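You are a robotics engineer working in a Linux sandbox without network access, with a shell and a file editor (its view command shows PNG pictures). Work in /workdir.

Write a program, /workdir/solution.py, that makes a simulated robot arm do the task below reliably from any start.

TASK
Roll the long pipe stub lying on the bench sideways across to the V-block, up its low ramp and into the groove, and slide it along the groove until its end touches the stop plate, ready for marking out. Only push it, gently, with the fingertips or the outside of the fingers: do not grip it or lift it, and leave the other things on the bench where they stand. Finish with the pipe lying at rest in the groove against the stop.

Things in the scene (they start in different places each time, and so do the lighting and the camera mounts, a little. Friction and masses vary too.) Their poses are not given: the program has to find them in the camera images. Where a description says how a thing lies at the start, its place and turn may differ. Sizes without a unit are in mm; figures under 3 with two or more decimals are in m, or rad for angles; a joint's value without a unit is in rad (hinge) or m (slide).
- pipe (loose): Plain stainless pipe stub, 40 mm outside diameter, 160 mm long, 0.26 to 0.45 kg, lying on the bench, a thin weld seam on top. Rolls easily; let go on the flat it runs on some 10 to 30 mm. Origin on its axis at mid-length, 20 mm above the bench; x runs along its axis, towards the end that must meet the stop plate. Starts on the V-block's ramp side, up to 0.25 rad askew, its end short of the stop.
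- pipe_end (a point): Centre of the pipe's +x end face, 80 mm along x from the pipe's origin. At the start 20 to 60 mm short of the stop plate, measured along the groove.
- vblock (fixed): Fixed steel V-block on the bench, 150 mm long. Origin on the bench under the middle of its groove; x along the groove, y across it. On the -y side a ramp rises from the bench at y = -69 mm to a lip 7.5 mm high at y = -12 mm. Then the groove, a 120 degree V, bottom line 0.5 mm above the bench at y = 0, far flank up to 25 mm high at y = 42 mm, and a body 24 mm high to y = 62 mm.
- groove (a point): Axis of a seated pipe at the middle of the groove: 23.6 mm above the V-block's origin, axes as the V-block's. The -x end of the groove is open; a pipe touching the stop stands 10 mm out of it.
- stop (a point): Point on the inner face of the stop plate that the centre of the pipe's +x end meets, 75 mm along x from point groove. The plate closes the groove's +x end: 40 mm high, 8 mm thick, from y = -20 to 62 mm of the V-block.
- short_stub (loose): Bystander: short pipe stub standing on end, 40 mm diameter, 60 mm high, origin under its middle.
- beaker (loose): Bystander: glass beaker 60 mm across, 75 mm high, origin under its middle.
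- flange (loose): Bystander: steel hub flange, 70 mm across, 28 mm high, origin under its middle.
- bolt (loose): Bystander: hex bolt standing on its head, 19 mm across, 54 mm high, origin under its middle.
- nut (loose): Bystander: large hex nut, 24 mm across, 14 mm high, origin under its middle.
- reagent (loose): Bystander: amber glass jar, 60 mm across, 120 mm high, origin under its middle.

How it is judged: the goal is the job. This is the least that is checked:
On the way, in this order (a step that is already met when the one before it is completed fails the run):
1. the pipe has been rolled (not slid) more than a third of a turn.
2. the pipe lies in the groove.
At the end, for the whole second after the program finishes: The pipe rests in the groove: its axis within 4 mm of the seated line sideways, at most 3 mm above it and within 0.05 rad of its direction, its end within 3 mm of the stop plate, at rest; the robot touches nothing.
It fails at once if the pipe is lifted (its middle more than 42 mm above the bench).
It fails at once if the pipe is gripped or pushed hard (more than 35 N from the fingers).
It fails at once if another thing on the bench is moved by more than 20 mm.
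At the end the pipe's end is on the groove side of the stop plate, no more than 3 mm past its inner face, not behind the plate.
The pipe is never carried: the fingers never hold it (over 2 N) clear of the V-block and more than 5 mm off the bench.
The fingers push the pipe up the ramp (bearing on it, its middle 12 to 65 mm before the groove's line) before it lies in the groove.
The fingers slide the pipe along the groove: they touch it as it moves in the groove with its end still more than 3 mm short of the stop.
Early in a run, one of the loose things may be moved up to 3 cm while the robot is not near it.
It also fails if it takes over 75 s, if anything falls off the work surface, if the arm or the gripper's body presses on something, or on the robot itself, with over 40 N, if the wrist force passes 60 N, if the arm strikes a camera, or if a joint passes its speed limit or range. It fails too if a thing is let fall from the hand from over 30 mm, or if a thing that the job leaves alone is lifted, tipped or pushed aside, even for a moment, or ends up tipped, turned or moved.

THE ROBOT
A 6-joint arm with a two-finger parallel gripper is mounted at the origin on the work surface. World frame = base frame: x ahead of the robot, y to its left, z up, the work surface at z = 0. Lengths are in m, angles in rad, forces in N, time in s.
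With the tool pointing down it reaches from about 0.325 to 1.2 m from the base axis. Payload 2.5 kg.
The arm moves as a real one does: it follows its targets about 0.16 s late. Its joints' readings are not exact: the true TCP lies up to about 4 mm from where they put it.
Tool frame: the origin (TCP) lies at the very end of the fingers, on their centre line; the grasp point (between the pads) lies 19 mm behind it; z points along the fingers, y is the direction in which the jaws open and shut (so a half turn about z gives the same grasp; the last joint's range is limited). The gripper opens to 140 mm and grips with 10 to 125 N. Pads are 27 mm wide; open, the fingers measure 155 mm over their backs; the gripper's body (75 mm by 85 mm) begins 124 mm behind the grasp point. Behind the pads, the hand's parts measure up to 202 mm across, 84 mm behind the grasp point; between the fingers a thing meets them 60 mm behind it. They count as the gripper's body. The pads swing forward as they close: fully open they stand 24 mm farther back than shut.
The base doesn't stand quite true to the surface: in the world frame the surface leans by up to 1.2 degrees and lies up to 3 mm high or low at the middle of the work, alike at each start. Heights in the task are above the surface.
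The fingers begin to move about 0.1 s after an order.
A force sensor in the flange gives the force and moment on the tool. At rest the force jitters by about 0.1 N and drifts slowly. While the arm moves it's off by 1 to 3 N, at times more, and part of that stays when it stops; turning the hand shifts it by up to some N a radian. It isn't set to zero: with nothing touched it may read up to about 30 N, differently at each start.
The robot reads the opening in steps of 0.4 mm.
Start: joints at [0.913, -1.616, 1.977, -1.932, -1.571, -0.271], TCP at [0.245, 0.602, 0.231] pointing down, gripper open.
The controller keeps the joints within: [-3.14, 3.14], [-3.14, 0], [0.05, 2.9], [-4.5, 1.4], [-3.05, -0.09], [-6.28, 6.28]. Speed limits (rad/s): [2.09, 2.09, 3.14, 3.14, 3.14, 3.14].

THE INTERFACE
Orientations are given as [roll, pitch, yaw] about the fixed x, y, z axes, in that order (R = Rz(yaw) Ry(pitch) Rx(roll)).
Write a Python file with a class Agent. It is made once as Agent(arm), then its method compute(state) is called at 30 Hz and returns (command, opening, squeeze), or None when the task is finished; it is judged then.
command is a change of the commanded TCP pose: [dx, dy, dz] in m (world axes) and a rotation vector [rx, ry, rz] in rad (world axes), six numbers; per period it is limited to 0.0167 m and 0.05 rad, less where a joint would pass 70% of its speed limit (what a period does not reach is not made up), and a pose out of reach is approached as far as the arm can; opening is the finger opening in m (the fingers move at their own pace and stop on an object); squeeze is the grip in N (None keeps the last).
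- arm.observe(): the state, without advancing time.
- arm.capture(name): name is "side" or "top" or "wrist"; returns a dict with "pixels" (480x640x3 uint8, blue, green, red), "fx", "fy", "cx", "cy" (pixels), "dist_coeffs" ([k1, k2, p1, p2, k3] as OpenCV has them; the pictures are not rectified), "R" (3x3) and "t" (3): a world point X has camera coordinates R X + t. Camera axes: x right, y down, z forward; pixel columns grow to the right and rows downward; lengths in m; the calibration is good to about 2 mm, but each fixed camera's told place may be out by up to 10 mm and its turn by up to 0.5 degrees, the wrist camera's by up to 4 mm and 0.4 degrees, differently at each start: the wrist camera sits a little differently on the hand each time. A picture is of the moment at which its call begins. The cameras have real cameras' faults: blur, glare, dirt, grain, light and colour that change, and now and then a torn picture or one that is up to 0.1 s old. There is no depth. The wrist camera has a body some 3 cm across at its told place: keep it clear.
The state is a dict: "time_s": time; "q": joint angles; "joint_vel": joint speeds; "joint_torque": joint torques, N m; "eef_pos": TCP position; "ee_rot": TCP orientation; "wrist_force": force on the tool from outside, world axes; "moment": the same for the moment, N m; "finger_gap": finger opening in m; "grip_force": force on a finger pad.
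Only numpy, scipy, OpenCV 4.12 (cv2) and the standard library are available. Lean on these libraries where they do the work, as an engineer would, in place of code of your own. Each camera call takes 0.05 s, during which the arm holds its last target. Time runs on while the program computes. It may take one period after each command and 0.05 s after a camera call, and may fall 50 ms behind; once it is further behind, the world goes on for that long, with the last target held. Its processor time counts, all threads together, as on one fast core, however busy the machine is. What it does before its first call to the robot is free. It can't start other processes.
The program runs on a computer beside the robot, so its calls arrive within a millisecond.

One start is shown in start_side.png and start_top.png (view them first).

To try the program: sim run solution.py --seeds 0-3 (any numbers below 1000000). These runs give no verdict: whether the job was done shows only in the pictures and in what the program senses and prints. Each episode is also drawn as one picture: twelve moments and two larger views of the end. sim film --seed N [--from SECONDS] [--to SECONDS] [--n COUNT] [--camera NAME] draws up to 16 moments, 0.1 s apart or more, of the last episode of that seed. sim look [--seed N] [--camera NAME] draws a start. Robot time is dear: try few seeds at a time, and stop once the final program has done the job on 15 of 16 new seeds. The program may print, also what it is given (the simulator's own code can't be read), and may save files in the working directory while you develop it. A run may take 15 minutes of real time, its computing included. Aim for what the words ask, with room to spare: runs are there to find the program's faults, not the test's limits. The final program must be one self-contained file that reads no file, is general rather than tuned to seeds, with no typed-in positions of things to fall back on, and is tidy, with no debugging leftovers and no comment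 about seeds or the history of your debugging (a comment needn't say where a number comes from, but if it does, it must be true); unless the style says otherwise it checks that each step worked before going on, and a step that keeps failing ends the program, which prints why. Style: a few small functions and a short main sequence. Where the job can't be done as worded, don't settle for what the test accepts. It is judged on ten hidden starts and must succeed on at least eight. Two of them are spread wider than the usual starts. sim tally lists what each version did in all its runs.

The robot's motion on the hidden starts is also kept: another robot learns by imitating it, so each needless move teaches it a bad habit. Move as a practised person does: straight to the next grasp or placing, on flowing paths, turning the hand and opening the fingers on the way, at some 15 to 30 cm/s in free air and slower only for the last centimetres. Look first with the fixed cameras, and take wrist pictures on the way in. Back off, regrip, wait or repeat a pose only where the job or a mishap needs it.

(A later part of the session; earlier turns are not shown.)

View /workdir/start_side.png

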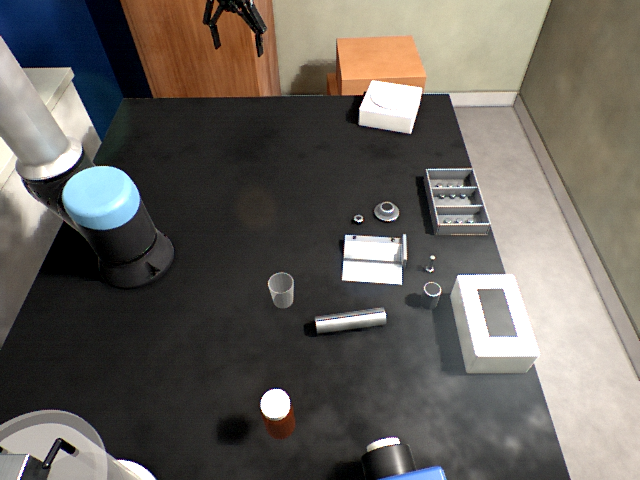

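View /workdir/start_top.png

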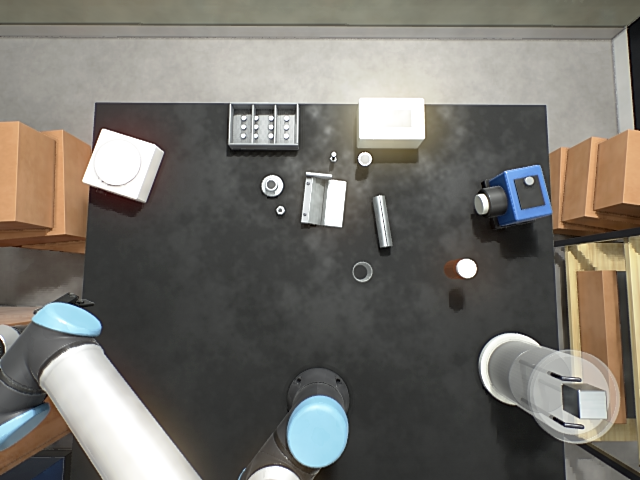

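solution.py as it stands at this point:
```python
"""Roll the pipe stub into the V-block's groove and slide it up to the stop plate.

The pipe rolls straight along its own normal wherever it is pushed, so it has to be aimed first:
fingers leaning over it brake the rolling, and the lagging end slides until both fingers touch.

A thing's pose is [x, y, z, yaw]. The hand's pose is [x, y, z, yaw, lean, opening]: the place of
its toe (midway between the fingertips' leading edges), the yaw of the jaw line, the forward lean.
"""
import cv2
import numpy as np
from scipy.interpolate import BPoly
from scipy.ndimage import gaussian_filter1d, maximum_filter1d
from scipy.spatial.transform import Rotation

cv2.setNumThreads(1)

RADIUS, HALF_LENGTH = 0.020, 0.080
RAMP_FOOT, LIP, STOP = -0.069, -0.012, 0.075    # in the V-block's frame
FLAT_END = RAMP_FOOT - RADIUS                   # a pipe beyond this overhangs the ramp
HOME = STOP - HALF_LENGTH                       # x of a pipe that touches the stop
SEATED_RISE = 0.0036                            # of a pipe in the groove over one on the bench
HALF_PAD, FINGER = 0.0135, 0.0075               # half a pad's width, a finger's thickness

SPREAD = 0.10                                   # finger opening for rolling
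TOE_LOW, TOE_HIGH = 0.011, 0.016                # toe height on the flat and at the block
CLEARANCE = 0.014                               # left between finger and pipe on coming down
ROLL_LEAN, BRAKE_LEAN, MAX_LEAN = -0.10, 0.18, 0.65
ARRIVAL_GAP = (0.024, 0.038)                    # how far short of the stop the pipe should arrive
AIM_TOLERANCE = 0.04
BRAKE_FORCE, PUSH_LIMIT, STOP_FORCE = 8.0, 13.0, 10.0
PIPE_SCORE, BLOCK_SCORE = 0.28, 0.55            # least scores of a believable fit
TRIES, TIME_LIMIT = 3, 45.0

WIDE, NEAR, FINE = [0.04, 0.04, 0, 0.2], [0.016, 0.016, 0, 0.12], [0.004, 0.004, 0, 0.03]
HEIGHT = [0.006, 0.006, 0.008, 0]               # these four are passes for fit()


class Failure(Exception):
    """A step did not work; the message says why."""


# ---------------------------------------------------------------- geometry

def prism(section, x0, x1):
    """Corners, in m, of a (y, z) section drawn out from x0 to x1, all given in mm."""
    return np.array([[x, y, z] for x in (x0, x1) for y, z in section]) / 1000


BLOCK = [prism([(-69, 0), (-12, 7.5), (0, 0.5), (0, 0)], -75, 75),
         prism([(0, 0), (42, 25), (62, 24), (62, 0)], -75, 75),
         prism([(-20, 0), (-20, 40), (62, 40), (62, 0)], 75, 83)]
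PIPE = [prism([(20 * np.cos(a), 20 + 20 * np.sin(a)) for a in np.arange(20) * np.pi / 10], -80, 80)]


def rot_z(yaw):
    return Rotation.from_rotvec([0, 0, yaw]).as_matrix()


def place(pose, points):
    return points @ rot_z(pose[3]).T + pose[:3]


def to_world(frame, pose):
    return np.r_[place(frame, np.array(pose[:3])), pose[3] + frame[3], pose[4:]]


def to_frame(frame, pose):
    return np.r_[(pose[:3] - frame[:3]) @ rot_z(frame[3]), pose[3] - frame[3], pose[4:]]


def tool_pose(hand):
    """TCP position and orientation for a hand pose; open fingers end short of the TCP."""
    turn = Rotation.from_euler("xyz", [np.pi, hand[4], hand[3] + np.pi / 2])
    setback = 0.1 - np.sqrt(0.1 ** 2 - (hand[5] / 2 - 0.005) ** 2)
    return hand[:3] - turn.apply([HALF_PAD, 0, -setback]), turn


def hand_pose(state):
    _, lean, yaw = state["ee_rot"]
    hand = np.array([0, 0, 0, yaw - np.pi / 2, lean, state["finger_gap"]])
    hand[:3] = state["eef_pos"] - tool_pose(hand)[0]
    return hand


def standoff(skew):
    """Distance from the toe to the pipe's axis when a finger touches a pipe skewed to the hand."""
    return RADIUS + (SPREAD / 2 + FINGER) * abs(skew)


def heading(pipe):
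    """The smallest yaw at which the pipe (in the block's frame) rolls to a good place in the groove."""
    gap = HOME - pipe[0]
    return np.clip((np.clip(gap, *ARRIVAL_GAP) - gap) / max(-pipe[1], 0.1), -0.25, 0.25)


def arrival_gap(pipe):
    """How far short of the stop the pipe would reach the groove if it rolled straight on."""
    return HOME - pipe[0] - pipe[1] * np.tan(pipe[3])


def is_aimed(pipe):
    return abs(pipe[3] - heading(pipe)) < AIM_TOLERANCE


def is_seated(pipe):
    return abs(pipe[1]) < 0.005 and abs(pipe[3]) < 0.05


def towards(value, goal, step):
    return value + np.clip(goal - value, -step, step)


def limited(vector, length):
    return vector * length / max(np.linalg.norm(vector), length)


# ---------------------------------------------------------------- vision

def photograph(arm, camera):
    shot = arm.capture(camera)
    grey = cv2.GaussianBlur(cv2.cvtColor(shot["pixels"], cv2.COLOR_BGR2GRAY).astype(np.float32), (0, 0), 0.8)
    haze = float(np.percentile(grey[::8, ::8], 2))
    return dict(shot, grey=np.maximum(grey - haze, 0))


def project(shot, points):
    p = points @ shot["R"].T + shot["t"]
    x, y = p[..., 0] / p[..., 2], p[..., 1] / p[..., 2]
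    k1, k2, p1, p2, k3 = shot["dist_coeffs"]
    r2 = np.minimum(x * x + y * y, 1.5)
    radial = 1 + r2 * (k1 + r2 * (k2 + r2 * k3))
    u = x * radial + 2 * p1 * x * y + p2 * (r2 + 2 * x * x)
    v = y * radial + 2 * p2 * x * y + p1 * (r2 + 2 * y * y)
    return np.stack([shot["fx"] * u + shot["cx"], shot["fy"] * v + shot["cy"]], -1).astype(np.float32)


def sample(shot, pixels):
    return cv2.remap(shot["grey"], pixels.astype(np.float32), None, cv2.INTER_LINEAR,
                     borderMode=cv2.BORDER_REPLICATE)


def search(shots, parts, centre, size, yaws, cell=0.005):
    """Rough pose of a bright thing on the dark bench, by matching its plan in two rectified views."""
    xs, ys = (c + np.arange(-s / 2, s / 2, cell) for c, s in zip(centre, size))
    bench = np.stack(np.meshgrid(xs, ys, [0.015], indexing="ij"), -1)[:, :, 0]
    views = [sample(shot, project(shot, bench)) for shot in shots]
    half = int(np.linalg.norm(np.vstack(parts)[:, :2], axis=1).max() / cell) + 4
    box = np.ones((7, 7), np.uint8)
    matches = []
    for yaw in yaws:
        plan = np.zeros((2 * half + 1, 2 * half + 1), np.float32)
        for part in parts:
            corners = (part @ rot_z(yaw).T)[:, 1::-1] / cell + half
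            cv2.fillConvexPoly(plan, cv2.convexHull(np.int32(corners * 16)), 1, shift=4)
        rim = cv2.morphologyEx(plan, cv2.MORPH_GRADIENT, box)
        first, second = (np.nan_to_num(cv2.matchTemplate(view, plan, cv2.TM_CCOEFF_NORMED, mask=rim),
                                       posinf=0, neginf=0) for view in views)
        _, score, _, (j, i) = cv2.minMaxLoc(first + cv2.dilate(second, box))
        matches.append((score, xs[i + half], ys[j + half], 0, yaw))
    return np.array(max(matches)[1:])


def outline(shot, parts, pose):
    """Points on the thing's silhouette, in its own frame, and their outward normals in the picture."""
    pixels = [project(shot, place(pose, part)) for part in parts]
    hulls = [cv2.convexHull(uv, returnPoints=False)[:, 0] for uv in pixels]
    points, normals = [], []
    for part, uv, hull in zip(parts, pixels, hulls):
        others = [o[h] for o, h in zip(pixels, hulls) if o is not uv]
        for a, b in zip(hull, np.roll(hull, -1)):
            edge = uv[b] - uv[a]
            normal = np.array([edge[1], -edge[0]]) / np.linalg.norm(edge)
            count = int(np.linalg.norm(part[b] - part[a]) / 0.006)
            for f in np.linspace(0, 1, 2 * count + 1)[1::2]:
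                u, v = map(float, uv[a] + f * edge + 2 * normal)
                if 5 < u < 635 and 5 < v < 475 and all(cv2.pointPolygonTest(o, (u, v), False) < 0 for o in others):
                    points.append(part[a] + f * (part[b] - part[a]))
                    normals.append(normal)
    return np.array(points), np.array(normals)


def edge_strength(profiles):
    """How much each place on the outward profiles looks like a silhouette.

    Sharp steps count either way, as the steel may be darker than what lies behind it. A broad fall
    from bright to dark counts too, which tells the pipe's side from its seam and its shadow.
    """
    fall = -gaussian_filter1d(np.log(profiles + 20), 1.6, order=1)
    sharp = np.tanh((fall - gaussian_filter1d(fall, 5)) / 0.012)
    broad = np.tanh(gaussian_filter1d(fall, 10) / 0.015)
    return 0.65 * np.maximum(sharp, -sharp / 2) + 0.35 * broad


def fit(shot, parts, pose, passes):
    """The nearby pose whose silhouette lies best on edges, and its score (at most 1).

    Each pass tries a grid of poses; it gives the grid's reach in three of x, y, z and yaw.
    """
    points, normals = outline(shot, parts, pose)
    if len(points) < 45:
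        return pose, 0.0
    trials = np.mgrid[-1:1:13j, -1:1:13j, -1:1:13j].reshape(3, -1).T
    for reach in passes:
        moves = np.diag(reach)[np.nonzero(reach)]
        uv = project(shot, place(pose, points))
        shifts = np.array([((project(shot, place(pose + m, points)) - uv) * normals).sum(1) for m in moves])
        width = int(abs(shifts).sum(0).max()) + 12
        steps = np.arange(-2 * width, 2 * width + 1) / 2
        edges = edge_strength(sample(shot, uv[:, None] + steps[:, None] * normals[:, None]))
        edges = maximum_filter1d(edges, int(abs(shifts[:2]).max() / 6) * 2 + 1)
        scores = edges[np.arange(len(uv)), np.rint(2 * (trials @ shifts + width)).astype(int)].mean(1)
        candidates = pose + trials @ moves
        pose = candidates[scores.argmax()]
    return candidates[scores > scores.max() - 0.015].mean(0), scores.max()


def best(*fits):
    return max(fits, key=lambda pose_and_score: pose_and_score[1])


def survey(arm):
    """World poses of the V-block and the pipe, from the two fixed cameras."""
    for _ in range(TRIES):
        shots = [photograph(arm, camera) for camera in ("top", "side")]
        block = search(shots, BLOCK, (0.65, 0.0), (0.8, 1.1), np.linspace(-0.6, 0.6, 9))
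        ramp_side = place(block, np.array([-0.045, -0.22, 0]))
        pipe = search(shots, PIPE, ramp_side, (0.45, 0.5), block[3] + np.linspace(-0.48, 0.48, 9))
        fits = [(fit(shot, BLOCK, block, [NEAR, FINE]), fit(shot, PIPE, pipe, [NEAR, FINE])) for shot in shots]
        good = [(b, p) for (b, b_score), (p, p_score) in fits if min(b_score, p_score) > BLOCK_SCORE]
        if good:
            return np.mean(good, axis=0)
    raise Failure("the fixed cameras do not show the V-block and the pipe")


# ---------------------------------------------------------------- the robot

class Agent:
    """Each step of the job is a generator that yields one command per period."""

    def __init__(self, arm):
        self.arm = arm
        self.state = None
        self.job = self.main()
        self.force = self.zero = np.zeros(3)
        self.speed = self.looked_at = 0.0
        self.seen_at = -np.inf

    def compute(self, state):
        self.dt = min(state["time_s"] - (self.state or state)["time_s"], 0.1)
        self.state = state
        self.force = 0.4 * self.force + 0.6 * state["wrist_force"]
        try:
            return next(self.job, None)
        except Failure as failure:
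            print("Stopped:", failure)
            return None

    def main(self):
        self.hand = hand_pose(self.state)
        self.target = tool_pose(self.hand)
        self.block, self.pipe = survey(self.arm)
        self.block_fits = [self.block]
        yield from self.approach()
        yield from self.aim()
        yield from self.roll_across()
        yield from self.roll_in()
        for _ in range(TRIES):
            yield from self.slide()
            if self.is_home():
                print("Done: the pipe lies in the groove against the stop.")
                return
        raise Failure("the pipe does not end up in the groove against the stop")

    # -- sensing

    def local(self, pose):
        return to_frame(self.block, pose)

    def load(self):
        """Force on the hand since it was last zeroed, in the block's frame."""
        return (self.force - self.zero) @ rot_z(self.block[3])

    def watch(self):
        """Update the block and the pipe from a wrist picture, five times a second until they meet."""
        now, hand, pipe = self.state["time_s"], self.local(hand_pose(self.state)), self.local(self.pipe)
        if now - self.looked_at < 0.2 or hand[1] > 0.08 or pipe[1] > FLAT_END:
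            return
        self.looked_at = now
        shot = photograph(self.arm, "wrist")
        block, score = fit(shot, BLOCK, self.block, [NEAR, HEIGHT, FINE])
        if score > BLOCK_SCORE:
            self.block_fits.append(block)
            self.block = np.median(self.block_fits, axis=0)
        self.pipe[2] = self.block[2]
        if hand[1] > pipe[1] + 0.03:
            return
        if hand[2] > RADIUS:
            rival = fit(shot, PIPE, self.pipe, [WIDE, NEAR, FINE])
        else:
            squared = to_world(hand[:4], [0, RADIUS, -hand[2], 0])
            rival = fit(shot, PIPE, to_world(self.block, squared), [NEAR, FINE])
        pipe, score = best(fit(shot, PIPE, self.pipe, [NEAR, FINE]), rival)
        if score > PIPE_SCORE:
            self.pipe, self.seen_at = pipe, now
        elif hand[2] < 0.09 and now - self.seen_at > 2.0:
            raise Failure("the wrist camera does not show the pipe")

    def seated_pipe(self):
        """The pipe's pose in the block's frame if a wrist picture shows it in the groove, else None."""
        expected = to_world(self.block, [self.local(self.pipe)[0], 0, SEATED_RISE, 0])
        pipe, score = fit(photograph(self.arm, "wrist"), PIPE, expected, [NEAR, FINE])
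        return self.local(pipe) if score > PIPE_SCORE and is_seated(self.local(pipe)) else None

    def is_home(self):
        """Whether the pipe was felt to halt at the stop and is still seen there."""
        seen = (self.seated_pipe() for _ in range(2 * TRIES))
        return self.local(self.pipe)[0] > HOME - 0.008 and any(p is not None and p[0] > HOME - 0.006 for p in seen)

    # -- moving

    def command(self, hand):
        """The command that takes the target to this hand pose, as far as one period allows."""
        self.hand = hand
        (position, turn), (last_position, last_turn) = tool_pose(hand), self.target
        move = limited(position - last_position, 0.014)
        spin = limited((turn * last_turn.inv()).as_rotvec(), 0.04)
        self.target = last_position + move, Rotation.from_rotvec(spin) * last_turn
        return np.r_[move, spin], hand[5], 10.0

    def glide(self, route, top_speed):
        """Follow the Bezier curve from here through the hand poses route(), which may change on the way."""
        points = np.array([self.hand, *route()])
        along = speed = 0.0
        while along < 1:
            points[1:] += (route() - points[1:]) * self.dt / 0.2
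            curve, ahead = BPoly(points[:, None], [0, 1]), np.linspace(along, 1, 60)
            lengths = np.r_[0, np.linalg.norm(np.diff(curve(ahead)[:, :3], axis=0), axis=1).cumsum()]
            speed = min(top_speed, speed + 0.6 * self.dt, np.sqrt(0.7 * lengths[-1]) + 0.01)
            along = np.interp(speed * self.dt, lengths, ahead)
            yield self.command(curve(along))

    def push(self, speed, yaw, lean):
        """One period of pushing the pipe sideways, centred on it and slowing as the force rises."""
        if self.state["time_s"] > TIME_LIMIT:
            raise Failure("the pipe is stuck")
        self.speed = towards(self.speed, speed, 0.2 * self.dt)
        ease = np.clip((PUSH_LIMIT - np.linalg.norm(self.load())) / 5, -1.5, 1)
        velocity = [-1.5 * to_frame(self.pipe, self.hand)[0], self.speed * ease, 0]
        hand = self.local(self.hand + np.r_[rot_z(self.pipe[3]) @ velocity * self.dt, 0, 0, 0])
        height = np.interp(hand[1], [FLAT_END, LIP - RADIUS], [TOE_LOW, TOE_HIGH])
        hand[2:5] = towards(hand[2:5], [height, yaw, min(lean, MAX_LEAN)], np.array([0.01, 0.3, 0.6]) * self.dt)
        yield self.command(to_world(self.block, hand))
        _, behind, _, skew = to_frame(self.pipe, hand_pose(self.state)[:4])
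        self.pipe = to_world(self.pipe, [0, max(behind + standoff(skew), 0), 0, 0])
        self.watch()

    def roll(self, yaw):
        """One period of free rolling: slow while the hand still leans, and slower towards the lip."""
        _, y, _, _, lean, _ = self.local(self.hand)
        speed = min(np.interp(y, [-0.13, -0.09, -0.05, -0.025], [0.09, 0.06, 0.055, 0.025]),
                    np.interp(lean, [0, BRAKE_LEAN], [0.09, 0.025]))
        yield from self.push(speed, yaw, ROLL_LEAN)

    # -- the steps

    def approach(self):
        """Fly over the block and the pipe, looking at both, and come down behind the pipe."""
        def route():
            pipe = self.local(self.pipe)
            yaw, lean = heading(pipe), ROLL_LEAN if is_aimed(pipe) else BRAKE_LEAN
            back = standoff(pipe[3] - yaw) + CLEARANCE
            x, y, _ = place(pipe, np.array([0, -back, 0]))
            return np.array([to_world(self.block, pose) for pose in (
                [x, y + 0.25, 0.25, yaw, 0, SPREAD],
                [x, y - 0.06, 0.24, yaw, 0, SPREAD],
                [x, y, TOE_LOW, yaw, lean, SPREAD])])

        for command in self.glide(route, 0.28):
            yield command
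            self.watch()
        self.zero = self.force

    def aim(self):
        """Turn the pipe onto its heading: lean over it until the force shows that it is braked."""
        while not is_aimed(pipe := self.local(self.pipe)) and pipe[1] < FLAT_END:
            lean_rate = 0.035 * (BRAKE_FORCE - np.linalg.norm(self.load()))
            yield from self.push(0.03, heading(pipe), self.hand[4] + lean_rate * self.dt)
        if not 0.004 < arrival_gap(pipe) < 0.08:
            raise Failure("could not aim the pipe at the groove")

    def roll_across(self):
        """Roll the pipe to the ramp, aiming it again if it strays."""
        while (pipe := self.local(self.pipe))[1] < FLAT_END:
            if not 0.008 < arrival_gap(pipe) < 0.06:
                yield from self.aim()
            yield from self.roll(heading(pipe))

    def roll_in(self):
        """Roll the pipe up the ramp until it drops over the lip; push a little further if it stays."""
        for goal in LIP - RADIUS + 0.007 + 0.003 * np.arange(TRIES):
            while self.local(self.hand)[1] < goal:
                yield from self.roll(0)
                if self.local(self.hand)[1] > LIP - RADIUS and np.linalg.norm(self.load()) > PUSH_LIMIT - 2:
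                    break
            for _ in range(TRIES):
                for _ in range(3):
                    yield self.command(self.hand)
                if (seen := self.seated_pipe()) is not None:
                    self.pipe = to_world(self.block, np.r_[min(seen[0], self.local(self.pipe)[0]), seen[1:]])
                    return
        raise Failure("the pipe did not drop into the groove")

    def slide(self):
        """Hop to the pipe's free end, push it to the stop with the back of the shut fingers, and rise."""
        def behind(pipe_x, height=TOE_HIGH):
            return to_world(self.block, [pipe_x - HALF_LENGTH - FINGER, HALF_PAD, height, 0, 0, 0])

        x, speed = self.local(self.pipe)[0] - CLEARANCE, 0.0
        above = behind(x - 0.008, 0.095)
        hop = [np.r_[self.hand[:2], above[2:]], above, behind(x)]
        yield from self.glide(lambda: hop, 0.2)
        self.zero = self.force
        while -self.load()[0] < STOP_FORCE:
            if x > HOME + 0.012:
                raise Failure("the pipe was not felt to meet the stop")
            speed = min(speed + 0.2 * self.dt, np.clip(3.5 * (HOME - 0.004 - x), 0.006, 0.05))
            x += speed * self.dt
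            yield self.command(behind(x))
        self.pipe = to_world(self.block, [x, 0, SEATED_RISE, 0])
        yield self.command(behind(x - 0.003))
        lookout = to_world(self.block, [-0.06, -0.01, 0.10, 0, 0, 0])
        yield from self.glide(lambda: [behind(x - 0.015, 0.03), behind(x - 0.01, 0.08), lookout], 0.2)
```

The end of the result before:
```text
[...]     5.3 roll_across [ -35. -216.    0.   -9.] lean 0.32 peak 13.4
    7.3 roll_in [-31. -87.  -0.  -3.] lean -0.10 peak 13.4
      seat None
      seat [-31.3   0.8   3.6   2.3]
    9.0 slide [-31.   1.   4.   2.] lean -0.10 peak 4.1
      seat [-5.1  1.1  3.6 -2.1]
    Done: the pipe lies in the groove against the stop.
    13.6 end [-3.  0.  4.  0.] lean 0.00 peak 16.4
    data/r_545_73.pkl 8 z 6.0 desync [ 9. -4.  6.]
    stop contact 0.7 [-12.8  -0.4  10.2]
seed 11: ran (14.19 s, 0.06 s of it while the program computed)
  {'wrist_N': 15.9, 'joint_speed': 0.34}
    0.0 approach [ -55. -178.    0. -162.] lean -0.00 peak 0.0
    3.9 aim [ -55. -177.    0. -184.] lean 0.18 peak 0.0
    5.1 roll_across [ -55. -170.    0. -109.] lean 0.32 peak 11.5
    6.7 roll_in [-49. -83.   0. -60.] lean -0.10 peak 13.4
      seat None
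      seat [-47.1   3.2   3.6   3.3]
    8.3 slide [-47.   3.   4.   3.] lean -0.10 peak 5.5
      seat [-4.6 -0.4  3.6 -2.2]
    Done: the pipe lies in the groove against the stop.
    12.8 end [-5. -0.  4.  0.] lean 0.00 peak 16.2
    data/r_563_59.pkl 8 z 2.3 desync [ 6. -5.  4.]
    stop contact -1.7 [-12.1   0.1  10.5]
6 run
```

```bash
cd /workdir; python3 - <<'E'
import pickle,numpy as np
log,_,_=pickle.load(open('data/r_598_108.pkl','rb'))
t=np.array([l['t'] for l in log]);p=np.array([l['st']['eef_pos'] for l in log]); print(t[0], log[1]['t'])
tt=np.arange(t[0],t[-1],.1); P=np.array([np.interp(tt,t,p[:,i]) for i in range(3)]).T
print((np.linalg.norm(np.diff(P,axis=0),axis=1)*1e3).round().astype(int).tolist())
E
ls -t pics/film* | head -3; cp $(ls -t pics/film*_7.png | head -1) pics/y.png
(cat solution.py dev/log.py; cat <<'E'
_s=survey
def survey(arm):
    b,p=_s(arm); a=b[0]*7919; p=p+[.03*np.cos(a),.03*np.sin(a),0,0]; print('offset',np.cos(a).round(1),np.sin(a).round(1)); return b,p
_b=True
_h=heading
def heading(pipe):
    return _h(pipe)
E
) > dev/stress1.py; sim run dev/stress1.py --seeds 12-14 | grep -v -e printed -e drawn | sed 's/peaks (.*): //'
(cat solution.py dev/log.py | sed 's/^ARRIVAL_GAP = (0.024, 0.038) /ARRIVAL_GAP = (0.016, 0.017) /') > dev/stress2.py;  sim run dev/stress2.py --seeds 7,11 | grep -v -e printed -e drawn | sed 's/peaks (.*): //'
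(cat solution.py dev/log.py | sed 's/^ARRIVAL_GAP = (0.024, 0.038) /ARRIVAL_GAP = (0.055, 0.056) /') > dev/stress2.py;  sim run dev/stress2.py --seeds 0 | grep -v -e printed -e drawn | sed 's/peaks (.*): //'
```

View /workdir/pics/y.png

```text
0.0 0.1833
[0, 0, 2, 8, 13, 18, 24, 27, 28, 28, 28, 28, 28, 28, 28, 28, 28, 28, 28, 28, 28, 27, 23, 28, 27, 28, 29, 27, 30, 26, 31, 24, 30, 25, 29, 24, 22, 17, 13, 9, 3, 2, 2, 3, 3, 3, 2, 3, 3, 3, 2, 2, 2, 2, 2, 2, 3, 2, 2, 1, 3, 3, 7, 7, 9, 9, 9, 9, 8, 9, 7, 8, 7, 6, 6, 6, 6, 6, 6, 6, 5, 5, 4, 4, 4, 3, 2, 1, 0, 4, 11, 17, 20, 20, 19, 19, 19, 18, 15, 12, 7, 3, 3, 4, 5, 5, 5, 5, 5, 5, 4, 3, 2, 1, 1, 1, 1, 1, 1, 1, 1, 1, 1, 1, 1, 1, 0, 0, 1, 4, 9, 14, 18, 18, 15]
pics/film_34_11.png
pics/film_34_8.png
pics/film_34_7.png
seed 12: ran (15.95 s)
  {'wrist_N': 16.06, 'joint_speed': 0.4}
    offset -0.4 -0.9
    0.0 approach [ -58. -276.    0. -194.] lean -0.00 peak 0.0
    4.1 aim [ -46. -246.   -0. -192.] lean 0.19 peak 0.0
    5.9 roll_across [ -43. -219.    0.   -5.] lean 0.36 peak 9.5
    8.1 roll_in [-44. -87.  -0.  -7.] lean -0.10 peak 14.2
      seat None
      seat [-43.5   3.    3.6   5. ]
    9.8 slide [-43.   3.   4.   5.] lean -0.10 peak 4.8
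      seat [-5.  -1.   3.6  2.5]
    Done: the pipe lies in the groove against the stop.
    14.6 end [-2.  0.  4.  0.] lean 0.00 peak 16.4
    data/r_506_90.pkl 8 z 5.3 desync [ 8. -6.  6.]
    stop contact 1.1 [-13.1  -0.8   9.9]
seed 13: ran (13.55 s)
  {'wrist_N': 17.55, 'joint_speed': 0.32}
    offset 1.0 0.1
    0.0 approach [ -28. -172.    0. -258.] lean 0.00 peak 0.0
    3.5 aim [ -57. -176.    0. -247.] lean 0.19 peak 0.0
    4.9 roll_across [ -57. -166.    0. -100.] lean 0.28 peak 10.8
    6.3 roll_in [-50. -88.  -0. -85.] lean -0.10 peak 17.4
      seat [-47.8   1.1   3.6  -2. ]
    7.9 slide [-48.   1.   4.  -2.] lean -0.10 peak 7.3
      seat [-5.6 -1.3  3.6 -1.9]
    Done: the pipe lies in the groove against the stop.
    12.2 end [-6. -0.  4.  0.] lean 0.00 peak 17.1
    data/r_548_177.pkl 7 z 6.7 desync [ 7. -5.  4.]
    stop contact -3.2 [-13.    1.4  11. ]
seed 14: ran (14.9 s)
  {'wrist_N': 16.85, 'joint_speed': 0.3}
    offset 0.9 -0.5
    0.0 approach [ -16. -233.    0.   99.] lean -0.00 peak 0.0
    3.8 aim [ -39. -214.   -0.  109.] lean 0.19 peak 0.0
    5.4 roll_across [ -36. -187.   -0.   24.] lean 0.43 peak 8.4
    7.2 roll_in [-38. -88.   0.  -0.] lean -0.10 peak 11.4
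      seat None
      seat [-37.   -0.8   3.6  -0.6]
    8.9 slide [-38.  -1.   4.  -1.] lean -0.10 peak 3.5
      seat [-4.   0.1  3.6  5.8]
    Done: the pipe lies in the groove against the stop.
    13.6 end [-3. -0.  4.  0.] lean 0.00 peak 16.6
    data/r_529_168.pkl 7 z 6.7 desync [ 9. -4.  6.]
    stop contact 0.1 [-13.3  -0.2   9.9]
3 run
seed 7: ran (15.45 s)
  {'wrist_N': 16.76, 'joint_speed': 0.3}
    0.0 approach [ -51. -184.    0.  164.] lean -0.00 peak 0.0
    3.9 aim [ -52. -182.    0.  160.] lean 0.20 peak 0.0
    6.4 roll_across [ -45. -156.    0. -148.] lean 0.27 peak 11.2
    7.7 roll_in [ -37.  -88.    0. -162.] lean -0.10 peak 12.9
      seat None
      seat [-31.1  -0.7   3.6  -5. ]
    9.4 slide [-31.  -1.   4.  -5.] lean -0.10 peak 4.4
      seat [-4.6 -2.4  3.6  1.4]
    Done: the pipe lies in the groove against the stop.
    14.1 end [-2. -0.  4.  0.] lean 0.00 peak 15.8
    data/r_598_108.pkl 7 z 4.7 desync [ 8. -6.  6.]
    stop contact 1.2 [-12.5  -1.4   9.4]
seed 11: ran (12.8 s)
  {'wrist_N': 18.03, 'joint_speed': 0.31}
    0.0 approach [ -55. -178.    0. -162.] lean -0.00 peak 0.0
    3.9 roll_across [ -54. -178.    0. -179.] lean -0.10 peak 0.0
    5.5 roll_in [ -38.  -87.    0. -171.] lean -0.10 peak 4.9
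      seat None
      seat [-31.9   2.7   3.6   1.3]
    7.1 slide [-32.   3.   4.   1.] lean -0.10 peak 6.3
      seat [-3.8  0.1  3.6  1.7]
    Done: the pipe lies in the groove against the stop.
    11.4 end [-5. -0.  4.  0.] lean 0.00 peak 17.4
    data/r_563_59.pkl 7 z 5.3 desync [ 6. -5.  4.]
    stop contact -1.3 [-13.5   0.9  10.9]
2 run
seed 0: ran (13.39 s, 0.06 s of it while the program computed)
  {'wrist_N': 15.93, 'joint_speed': 0.3}
    0.0 approach [ -31. -180.    0.  127.] lean 0.00 peak 0.0
    3.7 roll_across [ -35. -181.    0.  115.] lean -0.10 peak 0.0
    5.3 roll_in [-46. -87.   0. 144.] lean -0.10 peak 4.0
      seat [-47.9  -1.2   3.6   0.3]
    6.9 slide [-58.  -1.   4.   0.] lean -0.10 peak 5.1
      seat [-1.   0.4  3.6  5. ]
    Done: the pipe lies in the groove against the stop.
    12.0 end [-2.  0.  4.  0.] lean 0.00 peak 15.8
    data/r_600_173.pkl 8 z 8.3 desync [ 7. -6.  6.]
    stop contact 1.1 [-13.1  -0.8   8.8]
1 run
```

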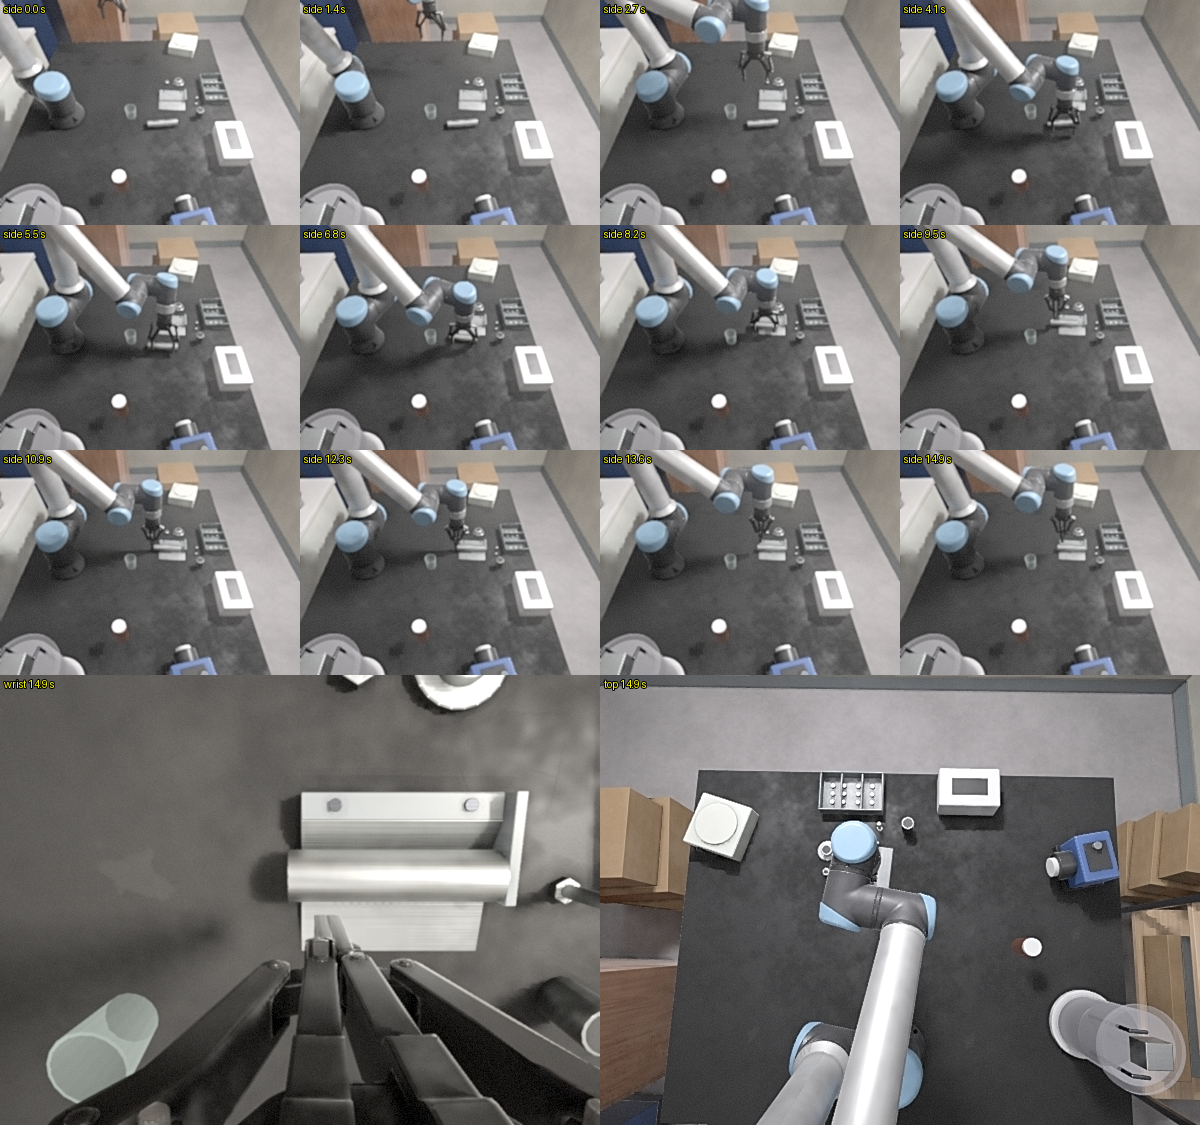

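```bash
cd /workdir; python3 - <<'E'
s=open('solution.py').read()
s=s.replace('''        _, behind, _, skew = to_frame(self.pipe, hand_pose(self.state)[:4])
        self.pipe = to_world(self.pipe, [0, max(behind + standoff(skew), 0), 0, 0])
        self.watch()
''','''        self.reckon()
        self.watch()
''')
s=s.replace('''    def seated_pipe(self):''','''    def reckon(self):
        """Roll the pipe's estimate on as far as the fingers have pushed it; the ramp squares it to them."""
        _, behind, _, skew = to_frame(self.pipe, hand_pose(self.state)[:4])
        on_ramp = self.local(self.pipe)[1] > RAMP_FOOT
        self.pipe = to_world(self.pipe, [0, max(behind + standoff(skew), 0), 0, skew if on_ramp else 0])

    def seated_pipe(self):''')
s=s.replace('''        self.state = None
        self.job = self.main()
''','''        self.job = self.main()
        self.state = self.dt = None
        self.hand = self.target = None                      # commanded, as a hand pose and as a tool pose
        self.block = self.block_fits = self.pipe = None     # estimates, in the world frame
''')
s=s.replace("BRAKE_FORCE, PUSH_LIMIT, STOP_FORCE = 8.0, 13.0, 10.0","BRAKE_FORCE, PUSH_LIMIT, STOP_FORCE = 8.0, 13.0, 10.0")
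s=s.replace('''        if hand[2] > RADIUS:
            rival =''','''        if hand[2] > RADIUS:    # the pipe may have been moved since the survey
            rival =''')
s=s.replace('''        else:
            squared =''','''        else:                   # it may have been turned square to the fingers
            squared =''')
open('solution.py','w').write(s)
import pickle
log,_,_=pickle.load(open('data/r_506_90.pkl','rb'))
import numpy as np
l=min(log,key=lambda l:np.hypot(*l['st']['eef_pos'][:2])); print(l['st']['eef_pos'],l['st']['q'])
E
cat solution.py; awk 'length>120' solution.py
```

```text
[0.36855451 0.09774935 0.02523644] [-0.21464925 -1.93169102  2.63385981 -2.27242903 -1.57076866 -1.68304878]
"""Roll the pipe stub into the V-block's groove and slide it up to the stop plate.

The pipe rolls straight along its own normal wherever it is pushed, so it has to be aimed first:
fingers leaning over it brake the rolling, and the lagging end slides until both fingers touch.

A thing's pose is [x, y, z, yaw]. The hand's pose is [x, y, z, yaw, lean, opening]: the place of
its toe (midway between the fingertips' leading edges), the yaw of the jaw line, the forward lean.
"""
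import cv2
import numpy as np
from scipy.interpolate import BPoly
from scipy.ndimage import gaussian_filter1d, maximum_filter1d
from scipy.spatial.transform import Rotation

cv2.setNumThreads(1)

RADIUS, HALF_LENGTH = 0.020, 0.080
RAMP_FOOT, LIP, STOP = -0.069, -0.012, 0.075    # in the V-block's frame
FLAT_END = RAMP_FOOT - RADIUS                   # a pipe beyond this overhangs the ramp
HOME = STOP - HALF_LENGTH                       # x of a pipe that touches the stop
SEATED_RISE = 0.0036                            # of a pipe in the groove over one on the bench
HALF_PAD, FINGER = 0.0135, 0.0075               # half a pad's width, a finger's thickness

SPREAD = 0.10                                   # finger opening for rolling
TOE_LOW, TOE_HIGH = 0.011, 0.016                # toe height on the flat and at the block
CLEARANCE = 0.014                               # left between finger and pipe on coming down
ROLL_LEAN, BRAKE_LEAN, MAX_LEAN = -0.10, 0.18, 0.65
ARRIVAL_GAP = (0.024, 0.038)                    # how far short of the stop the pipe should arrive
AIM_TOLERANCE = 0.04
BRAKE_FORCE, PUSH_LIMIT, STOP_FORCE = 8.0, 13.0, 10.0
PIPE_SCORE, BLOCK_SCORE = 0.28, 0.55            # least scores of a believable fit
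TRIES, TIME_LIMIT = 3, 45.0

WIDE, NEAR, FINE = [0.04, 0.04, 0, 0.2], [0.016, 0.016, 0, 0.12], [0.004, 0.004, 0, 0.03]
HEIGHT = [0.006, 0.006, 0.008, 0]               # these four are passes for fit()


class Failure(Exception):
    """A step did not work; the message says why."""


# ---------------------------------------------------------------- geometry

def prism(section, x0, x1):
    """Corners, in m, of a (y, z) section drawn out from x0 to x1, all given in mm."""
    return np.array([[x, y, z] for x in (x0, x1) for y, z in section]) / 1000


BLOCK = [prism([(-69, 0), (-12, 7.5), (0, 0.5), (0, 0)], -75, 75),
         prism([(0, 0), (42, 25), (62, 24), (62, 0)], -75, 75),
         prism([(-20, 0), (-20, 40), (62, 40), (62, 0)], 75, 83)]
PIPE = [prism([(20 * np.cos(a), 20 + 20 * np.sin(a)) for a in np.arange(20) * np.pi / 10], -80, 80)]


def rot_z(yaw):
    return Rotation.from_rotvec([0, 0, yaw]).as_matrix()


def place(pose, points):
    return points @ rot_z(pose[3]).T + pose[:3]


def to_world(frame, pose):
    return np.r_[place(frame, np.array(pose[:3])), pose[3] + frame[3], pose[4:]]


def to_frame(frame, pose):
    return np.r_[(pose[:3] - frame[:3]) @ rot_z(frame[3]), pose[3] - frame[3], pose[4:]]


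def tool_pose(hand):
    """TCP position and orientation for a hand pose; open fingers end short of the TCP."""
    turn = Rotation.from_euler("xyz", [np.pi, hand[4], hand[3] + np.pi / 2])
    setback = 0.1 - np.sqrt(0.1 ** 2 - (hand[5] / 2 - 0.005) ** 2)
    return hand[:3] - turn.apply([HALF_PAD, 0, -setback]), turn


def hand_pose(state):
    _, lean, yaw = state["ee_rot"]
    hand = np.array([0, 0, 0, yaw - np.pi / 2, lean, state["finger_gap"]])
    hand[:3] = state["eef_pos"] - tool_pose(hand)[0]
    return hand


def standoff(skew):
    """Distance from the toe to the pipe's axis when a finger touches a pipe skewed to the hand."""
    return RADIUS + (SPREAD / 2 + FINGER) * abs(skew)


def heading(pipe):
    """The smallest yaw at which the pipe (in the block's frame) rolls to a good place in the groove."""
    gap = HOME - pipe[0]
    return np.clip((np.clip(gap, *ARRIVAL_GAP) - gap) / max(-pipe[1], 0.1), -0.25, 0.25)


def arrival_gap(pipe):
    """How far short of the stop the pipe would reach the groove if it rolled straight on."""
    return HOME - pipe[0] - pipe[1] * np.tan(pipe[3])


def is_aimed(pipe):
    return abs(pipe[3] - heading(pipe)) < AIM_TOLERANCE


def is_seated(pipe):
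    return abs(pipe[1]) < 0.005 and abs(pipe[3]) < 0.05


def towards(value, goal, step):
    return value + np.clip(goal - value, -step, step)


def limited(vector, length):
    return vector * length / max(np.linalg.norm(vector), length)


# ---------------------------------------------------------------- vision

def photograph(arm, camera):
    shot = arm.capture(camera)
    grey = cv2.GaussianBlur(cv2.cvtColor(shot["pixels"], cv2.COLOR_BGR2GRAY).astype(np.float32), (0, 0), 0.8)
    haze = float(np.percentile(grey[::8, ::8], 2))
    return dict(shot, grey=np.maximum(grey - haze, 0))


def project(shot, points):
    p = points @ shot["R"].T + shot["t"]
    x, y = p[..., 0] / p[..., 2], p[..., 1] / p[..., 2]
    k1, k2, p1, p2, k3 = shot["dist_coeffs"]
    r2 = np.minimum(x * x + y * y, 1.5)
    radial = 1 + r2 * (k1 + r2 * (k2 + r2 * k3))
    u = x * radial + 2 * p1 * x * y + p2 * (r2 + 2 * x * x)
    v = y * radial + 2 * p2 * x * y + p1 * (r2 + 2 * y * y)
    return np.stack([shot["fx"] * u + shot["cx"], shot["fy"] * v + shot["cy"]], -1).astype(np.float32)


def sample(shot, pixels):
    return cv2.remap(shot["grey"], pixels.astype(np.float32), None, cv2.INTER_LINEAR,
                     borderMode=cv2.BORDER_REPLICATE)


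def search(shots, parts, centre, size, yaws, cell=0.005):
    """Rough pose of a bright thing on the dark bench, by matching its plan in two rectified views."""
    xs, ys = (c + np.arange(-s / 2, s / 2, cell) for c, s in zip(centre, size))
    bench = np.stack(np.meshgrid(xs, ys, [0.015], indexing="ij"), -1)[:, :, 0]
    views = [sample(shot, project(shot, bench)) for shot in shots]
    half = int(np.linalg.norm(np.vstack(parts)[:, :2], axis=1).max() / cell) + 4
    box = np.ones((7, 7), np.uint8)
    matches = []
    for yaw in yaws:
        plan = np.zeros((2 * half + 1, 2 * half + 1), np.float32)
        for part in parts:
            corners = (part @ rot_z(yaw).T)[:, 1::-1] / cell + half
            cv2.fillConvexPoly(plan, cv2.convexHull(np.int32(corners * 16)), 1, shift=4)
        rim = cv2.morphologyEx(plan, cv2.MORPH_GRADIENT, box)
        first, second = (np.nan_to_num(cv2.matchTemplate(view, plan, cv2.TM_CCOEFF_NORMED, mask=rim),
                                       posinf=0, neginf=0) for view in views)
        _, score, _, (j, i) = cv2.minMaxLoc(first + cv2.dilate(second, box))
        matches.append((score, xs[i + half], ys[j + half], 0, yaw))
    return np.array(max(matches)[1:])


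def outline(shot, parts, pose):
    """Points on the thing's silhouette, in its own frame, and their outward normals in the picture."""
    pixels = [project(shot, place(pose, part)) for part in parts]
    hulls = [cv2.convexHull(uv, returnPoints=False)[:, 0] for uv in pixels]
    points, normals = [], []
    for part, uv, hull in zip(parts, pixels, hulls):
        others = [o[h] for o, h in zip(pixels, hulls) if o is not uv]
        for a, b in zip(hull, np.roll(hull, -1)):
            edge = uv[b] - uv[a]
            normal = np.array([edge[1], -edge[0]]) / np.linalg.norm(edge)
            count = int(np.linalg.norm(part[b] - part[a]) / 0.006)
            for f in np.linspace(0, 1, 2 * count + 1)[1::2]:
                u, v = map(float, uv[a] + f * edge + 2 * normal)
                if 5 < u < 635 and 5 < v < 475 and all(cv2.pointPolygonTest(o, (u, v), False) < 0 for o in others):
                    points.append(part[a] + f * (part[b] - part[a]))
                    normals.append(normal)
    return np.array(points), np.array(normals)


def edge_strength(profiles):
    """How much each place on the outward profiles looks like a silhouette.

    Sharp steps count either way, as the steel may be darker than what lies behind it. A broad fall
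    from bright to dark counts too, which tells the pipe's side from its seam and its shadow.
    """
    fall = -gaussian_filter1d(np.log(profiles + 20), 1.6, order=1)
    sharp = np.tanh((fall - gaussian_filter1d(fall, 5)) / 0.012)
    broad = np.tanh(gaussian_filter1d(fall, 10) / 0.015)
    return 0.65 * np.maximum(sharp, -sharp / 2) + 0.35 * broad


def fit(shot, parts, pose, passes):
    """The nearby pose whose silhouette lies best on edges, and its score (at most 1).

    Each pass tries a grid of poses; it gives the grid's reach in three of x, y, z and yaw.
    """
    points, normals = outline(shot, parts, pose)
    if len(points) < 45:
        return pose, 0.0
    trials = np.mgrid[-1:1:13j, -1:1:13j, -1:1:13j].reshape(3, -1).T
    for reach in passes:
        moves = np.diag(reach)[np.nonzero(reach)]
        uv = project(shot, place(pose, points))
        shifts = np.array([((project(shot, place(pose + m, points)) - uv) * normals).sum(1) for m in moves])
        width = int(abs(shifts).sum(0).max()) + 12
        steps = np.arange(-2 * width, 2 * width + 1) / 2
        edges = edge_strength(sample(shot, uv[:, None] + steps[:, None] * normals[:, None]))
        edges = maximum_filter1d(edges, int(abs(shifts[:2]).max() / 6) * 2 + 1)
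        scores = edges[np.arange(len(uv)), np.rint(2 * (trials @ shifts + width)).astype(int)].mean(1)
        candidates = pose + trials @ moves
        pose = candidates[scores.argmax()]
    return candidates[scores > scores.max() - 0.015].mean(0), scores.max()


def best(*fits):
    return max(fits, key=lambda pose_and_score: pose_and_score[1])


def survey(arm):
    """World poses of the V-block and the pipe, from the two fixed cameras."""
    for _ in range(TRIES):
        shots = [photograph(arm, camera) for camera in ("top", "side")]
        block = search(shots, BLOCK, (0.65, 0.0), (0.8, 1.1), np.linspace(-0.6, 0.6, 9))
        ramp_side = place(block, np.array([-0.045, -0.22, 0]))
        pipe = search(shots, PIPE, ramp_side, (0.45, 0.5), block[3] + np.linspace(-0.48, 0.48, 9))
        fits = [(fit(shot, BLOCK, block, [NEAR, FINE]), fit(shot, PIPE, pipe, [NEAR, FINE])) for shot in shots]
        good = [(b, p) for (b, b_score), (p, p_score) in fits if min(b_score, p_score) > BLOCK_SCORE]
        if good:
            return np.mean(good, axis=0)
    raise Failure("the fixed cameras do not show the V-block and the pipe")


# ---------------------------------------------------------------- the robot

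class Agent:
    """Each step of the job is a generator that yields one command per period."""

    def __init__(self, arm):
        self.arm = arm
        self.job = self.main()
        self.state = self.dt = None
        self.hand = self.target = None                      # commanded, as a hand pose and as a tool pose
        self.block = self.block_fits = self.pipe = None     # estimates, in the world frame
        self.force = self.zero = np.zeros(3)
        self.speed = self.looked_at = 0.0
        self.seen_at = -np.inf

    def compute(self, state):
        self.dt = min(state["time_s"] - (self.state or state)["time_s"], 0.1)
        self.state = state
        self.force = 0.4 * self.force + 0.6 * state["wrist_force"]
        try:
            return next(self.job, None)
        except Failure as failure:
            print("Stopped:", failure)
            return None

    def main(self):
        self.hand = hand_pose(self.state)
        self.target = tool_pose(self.hand)
        self.block, self.pipe = survey(self.arm)
        self.block_fits = [self.block]
        yield from self.approach()
        yield from self.aim()
        yield from self.roll_across()
        yield from self.roll_in()
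        for _ in range(TRIES):
            yield from self.slide()
            if self.is_home():
                print("Done: the pipe lies in the groove against the stop.")
                return
        raise Failure("the pipe does not end up in the groove against the stop")

    # -- sensing

    def local(self, pose):
        return to_frame(self.block, pose)

    def load(self):
        """Force on the hand since it was last zeroed, in the block's frame."""
        return (self.force - self.zero) @ rot_z(self.block[3])

    def watch(self):
        """Update the block and the pipe from a wrist picture, five times a second until they meet."""
        now, hand, pipe = self.state["time_s"], self.local(hand_pose(self.state)), self.local(self.pipe)
        if now - self.looked_at < 0.2 or hand[1] > 0.08 or pipe[1] > FLAT_END:
            return
        self.looked_at = now
        shot = photograph(self.arm, "wrist")
        block, score = fit(shot, BLOCK, self.block, [NEAR, HEIGHT, FINE])
        if score > BLOCK_SCORE:
            self.block_fits.append(block)
            self.block = np.median(self.block_fits, axis=0)
        self.pipe[2] = self.block[2]
        if hand[1] > pipe[1] + 0.03:
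            return
        if hand[2] > RADIUS:    # the pipe may have been moved since the survey
            rival = fit(shot, PIPE, self.pipe, [WIDE, NEAR, FINE])
        else:                   # it may have been turned square to the fingers
            squared = to_world(hand[:4], [0, RADIUS, -hand[2], 0])
            rival = fit(shot, PIPE, to_world(self.block, squared), [NEAR, FINE])
        pipe, score = best(fit(shot, PIPE, self.pipe, [NEAR, FINE]), rival)
        if score > PIPE_SCORE:
            self.pipe, self.seen_at = pipe, now
        elif hand[2] < 0.09 and now - self.seen_at > 2.0:
            raise Failure("the wrist camera does not show the pipe")

    def reckon(self):
        """Roll the pipe's estimate on as far as the fingers have pushed it; the ramp squares it to them."""
        _, behind, _, skew = to_frame(self.pipe, hand_pose(self.state)[:4])
        on_ramp = self.local(self.pipe)[1] > RAMP_FOOT
        self.pipe = to_world(self.pipe, [0, max(behind + standoff(skew), 0), 0, skew if on_ramp else 0])

    def seated_pipe(self):
        """The pipe's pose in the block's frame if a wrist picture shows it in the groove, else None."""
        expected = to_world(self.block, [self.local(self.pipe)[0], 0, SEATED_RISE, 0])
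        pipe, score = fit(photograph(self.arm, "wrist"), PIPE, expected, [NEAR, FINE])
        return self.local(pipe) if score > PIPE_SCORE and is_seated(self.local(pipe)) else None

    def is_home(self):
        """Whether the pipe was felt to halt at the stop and is still seen there."""
        seen = (self.seated_pipe() for _ in range(2 * TRIES))
        return self.local(self.pipe)[0] > HOME - 0.008 and any(p is not None and p[0] > HOME - 0.006 for p in seen)

    # -- moving

    def command(self, hand):
        """The command that takes the target to this hand pose, as far as one period allows."""
        self.hand = hand
        (position, turn), (last_position, last_turn) = tool_pose(hand), self.target
        move = limited(position - last_position, 0.014)
        spin = limited((turn * last_turn.inv()).as_rotvec(), 0.04)
        self.target = last_position + move, Rotation.from_rotvec(spin) * last_turn
        return np.r_[move, spin], hand[5], 10.0

    def glide(self, route, top_speed):
        """Follow the Bezier curve from here through the hand poses route(), which may change on the way."""
        points = np.array([self.hand, *route()])
        along = speed = 0.0
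        while along < 1:
            points[1:] += (route() - points[1:]) * self.dt / 0.2
            curve, ahead = BPoly(points[:, None], [0, 1]), np.linspace(along, 1, 60)
            lengths = np.r_[0, np.linalg.norm(np.diff(curve(ahead)[:, :3], axis=0), axis=1).cumsum()]
            speed = min(top_speed, speed + 0.6 * self.dt, np.sqrt(0.7 * lengths[-1]) + 0.01)
            along = np.interp(speed * self.dt, lengths, ahead)
            yield self.command(curve(along))

    def push(self, speed, yaw, lean):
        """One period of pushing the pipe sideways, centred on it and slowing as the force rises."""
        if self.state["time_s"] > TIME_LIMIT:
            raise Failure("the pipe is stuck")
        self.speed = towards(self.speed, speed, 0.2 * self.dt)
        ease = np.clip((PUSH_LIMIT - np.linalg.norm(self.load())) / 5, -1.5, 1)
        velocity = [-1.5 * to_frame(self.pipe, self.hand)[0], self.speed * ease, 0]
        hand = self.local(self.hand + np.r_[rot_z(self.pipe[3]) @ velocity * self.dt, 0, 0, 0])
        height = np.interp(hand[1], [FLAT_END, LIP - RADIUS], [TOE_LOW, TOE_HIGH])
        hand[2:5] = towards(hand[2:5], [height, yaw, min(lean, MAX_LEAN)], np.array([0.01, 0.3, 0.6]) * self.dt)
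        yield self.command(to_world(self.block, hand))
        self.reckon()
        self.watch()

    def roll(self, yaw):
        """One period of free rolling: slow while the hand still leans, and slower towards the lip."""
        _, y, _, _, lean, _ = self.local(self.hand)
        speed = min(np.interp(y, [-0.13, -0.09, -0.05, -0.025], [0.09, 0.06, 0.055, 0.025]),
                    np.interp(lean, [0, BRAKE_LEAN], [0.09, 0.025]))
        yield from self.push(speed, yaw, ROLL_LEAN)

    # -- the steps

    def approach(self):
        """Fly over the block and the pipe, looking at both, and come down behind the pipe."""
        def route():
            pipe = self.local(self.pipe)
            yaw, lean = heading(pipe), ROLL_LEAN if is_aimed(pipe) else BRAKE_LEAN
            back = standoff(pipe[3] - yaw) + CLEARANCE
            x, y, _ = place(pipe, np.array([0, -back, 0]))
            return np.array([to_world(self.block, pose) for pose in (
                [x, y + 0.25, 0.25, yaw, 0, SPREAD],
                [x, y - 0.06, 0.24, yaw, 0, SPREAD],
                [x, y, TOE_LOW, yaw, lean, SPREAD])])

        for command in self.glide(route, 0.28):
            yield command
            self.watch()
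        self.zero = self.force

    def aim(self):
        """Turn the pipe onto its heading: lean over it until the force shows that it is braked."""
        while not is_aimed(pipe := self.local(self.pipe)) and pipe[1] < FLAT_END:
            lean_rate = 0.035 * (BRAKE_FORCE - np.linalg.norm(self.load()))
            yield from self.push(0.03, heading(pipe), self.hand[4] + lean_rate * self.dt)
        if not 0.004 < arrival_gap(pipe) < 0.08:
            raise Failure("could not aim the pipe at the groove")

    def roll_across(self):
        """Roll the pipe to the ramp, aiming it again if it strays."""
        while (pipe := self.local(self.pipe))[1] < FLAT_END:
            if not 0.008 < arrival_gap(pipe) < 0.06:
                yield from self.aim()
            yield from self.roll(heading(pipe))

    def roll_in(self):
        """Roll the pipe up the ramp until it drops over the lip; push a little further if it stays."""
        for goal in LIP - RADIUS + 0.007 + 0.003 * np.arange(TRIES):
            while self.local(self.hand)[1] < goal:
                yield from self.roll(0)
                if self.local(self.hand)[1] > LIP - RADIUS and np.linalg.norm(self.load()) > PUSH_LIMIT - 2:
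                    break
            for _ in range(TRIES):
                for _ in range(3):
                    yield self.command(self.hand)
                if (seen := self.seated_pipe()) is not None:
                    self.pipe = to_world(self.block, np.r_[min(seen[0], self.local(self.pipe)[0]), seen[1:]])
                    return
        raise Failure("the pipe did not drop into the groove")

    def slide(self):
        """Hop to the pipe's free end, push it to the stop with the back of the shut fingers, and rise."""
        def behind(pipe_x, height=TOE_HIGH):
            return to_world(self.block, [pipe_x - HALF_LENGTH - FINGER, HALF_PAD, height, 0, 0, 0])

        x, speed = self.local(self.pipe)[0] - CLEARANCE, 0.0
        above = behind(x - 0.008, 0.095)
        hop = [np.r_[self.hand[:2], above[2:]], above, behind(x)]
        yield from self.glide(lambda: hop, 0.2)
        self.zero = self.force
        while -self.load()[0] < STOP_FORCE:
            if x > HOME + 0.012:
                raise Failure("the pipe was not felt to meet the stop")
            speed = min(speed + 0.2 * self.dt, np.clip(3.5 * (HOME - 0.004 - x), 0.006, 0.05))
            x += speed * self.dt
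            yield self.command(behind(x))
        self.pipe = to_world(self.block, [x, 0, SEATED_RISE, 0])
        yield self.command(behind(x - 0.003))
        lookout = to_world(self.block, [-0.06, -0.01, 0.10, 0, 0, 0])
        yield from self.glide(lambda: [behind(x - 0.015, 0.03), behind(x - 0.01, 0.08), lookout], 0.2)
```

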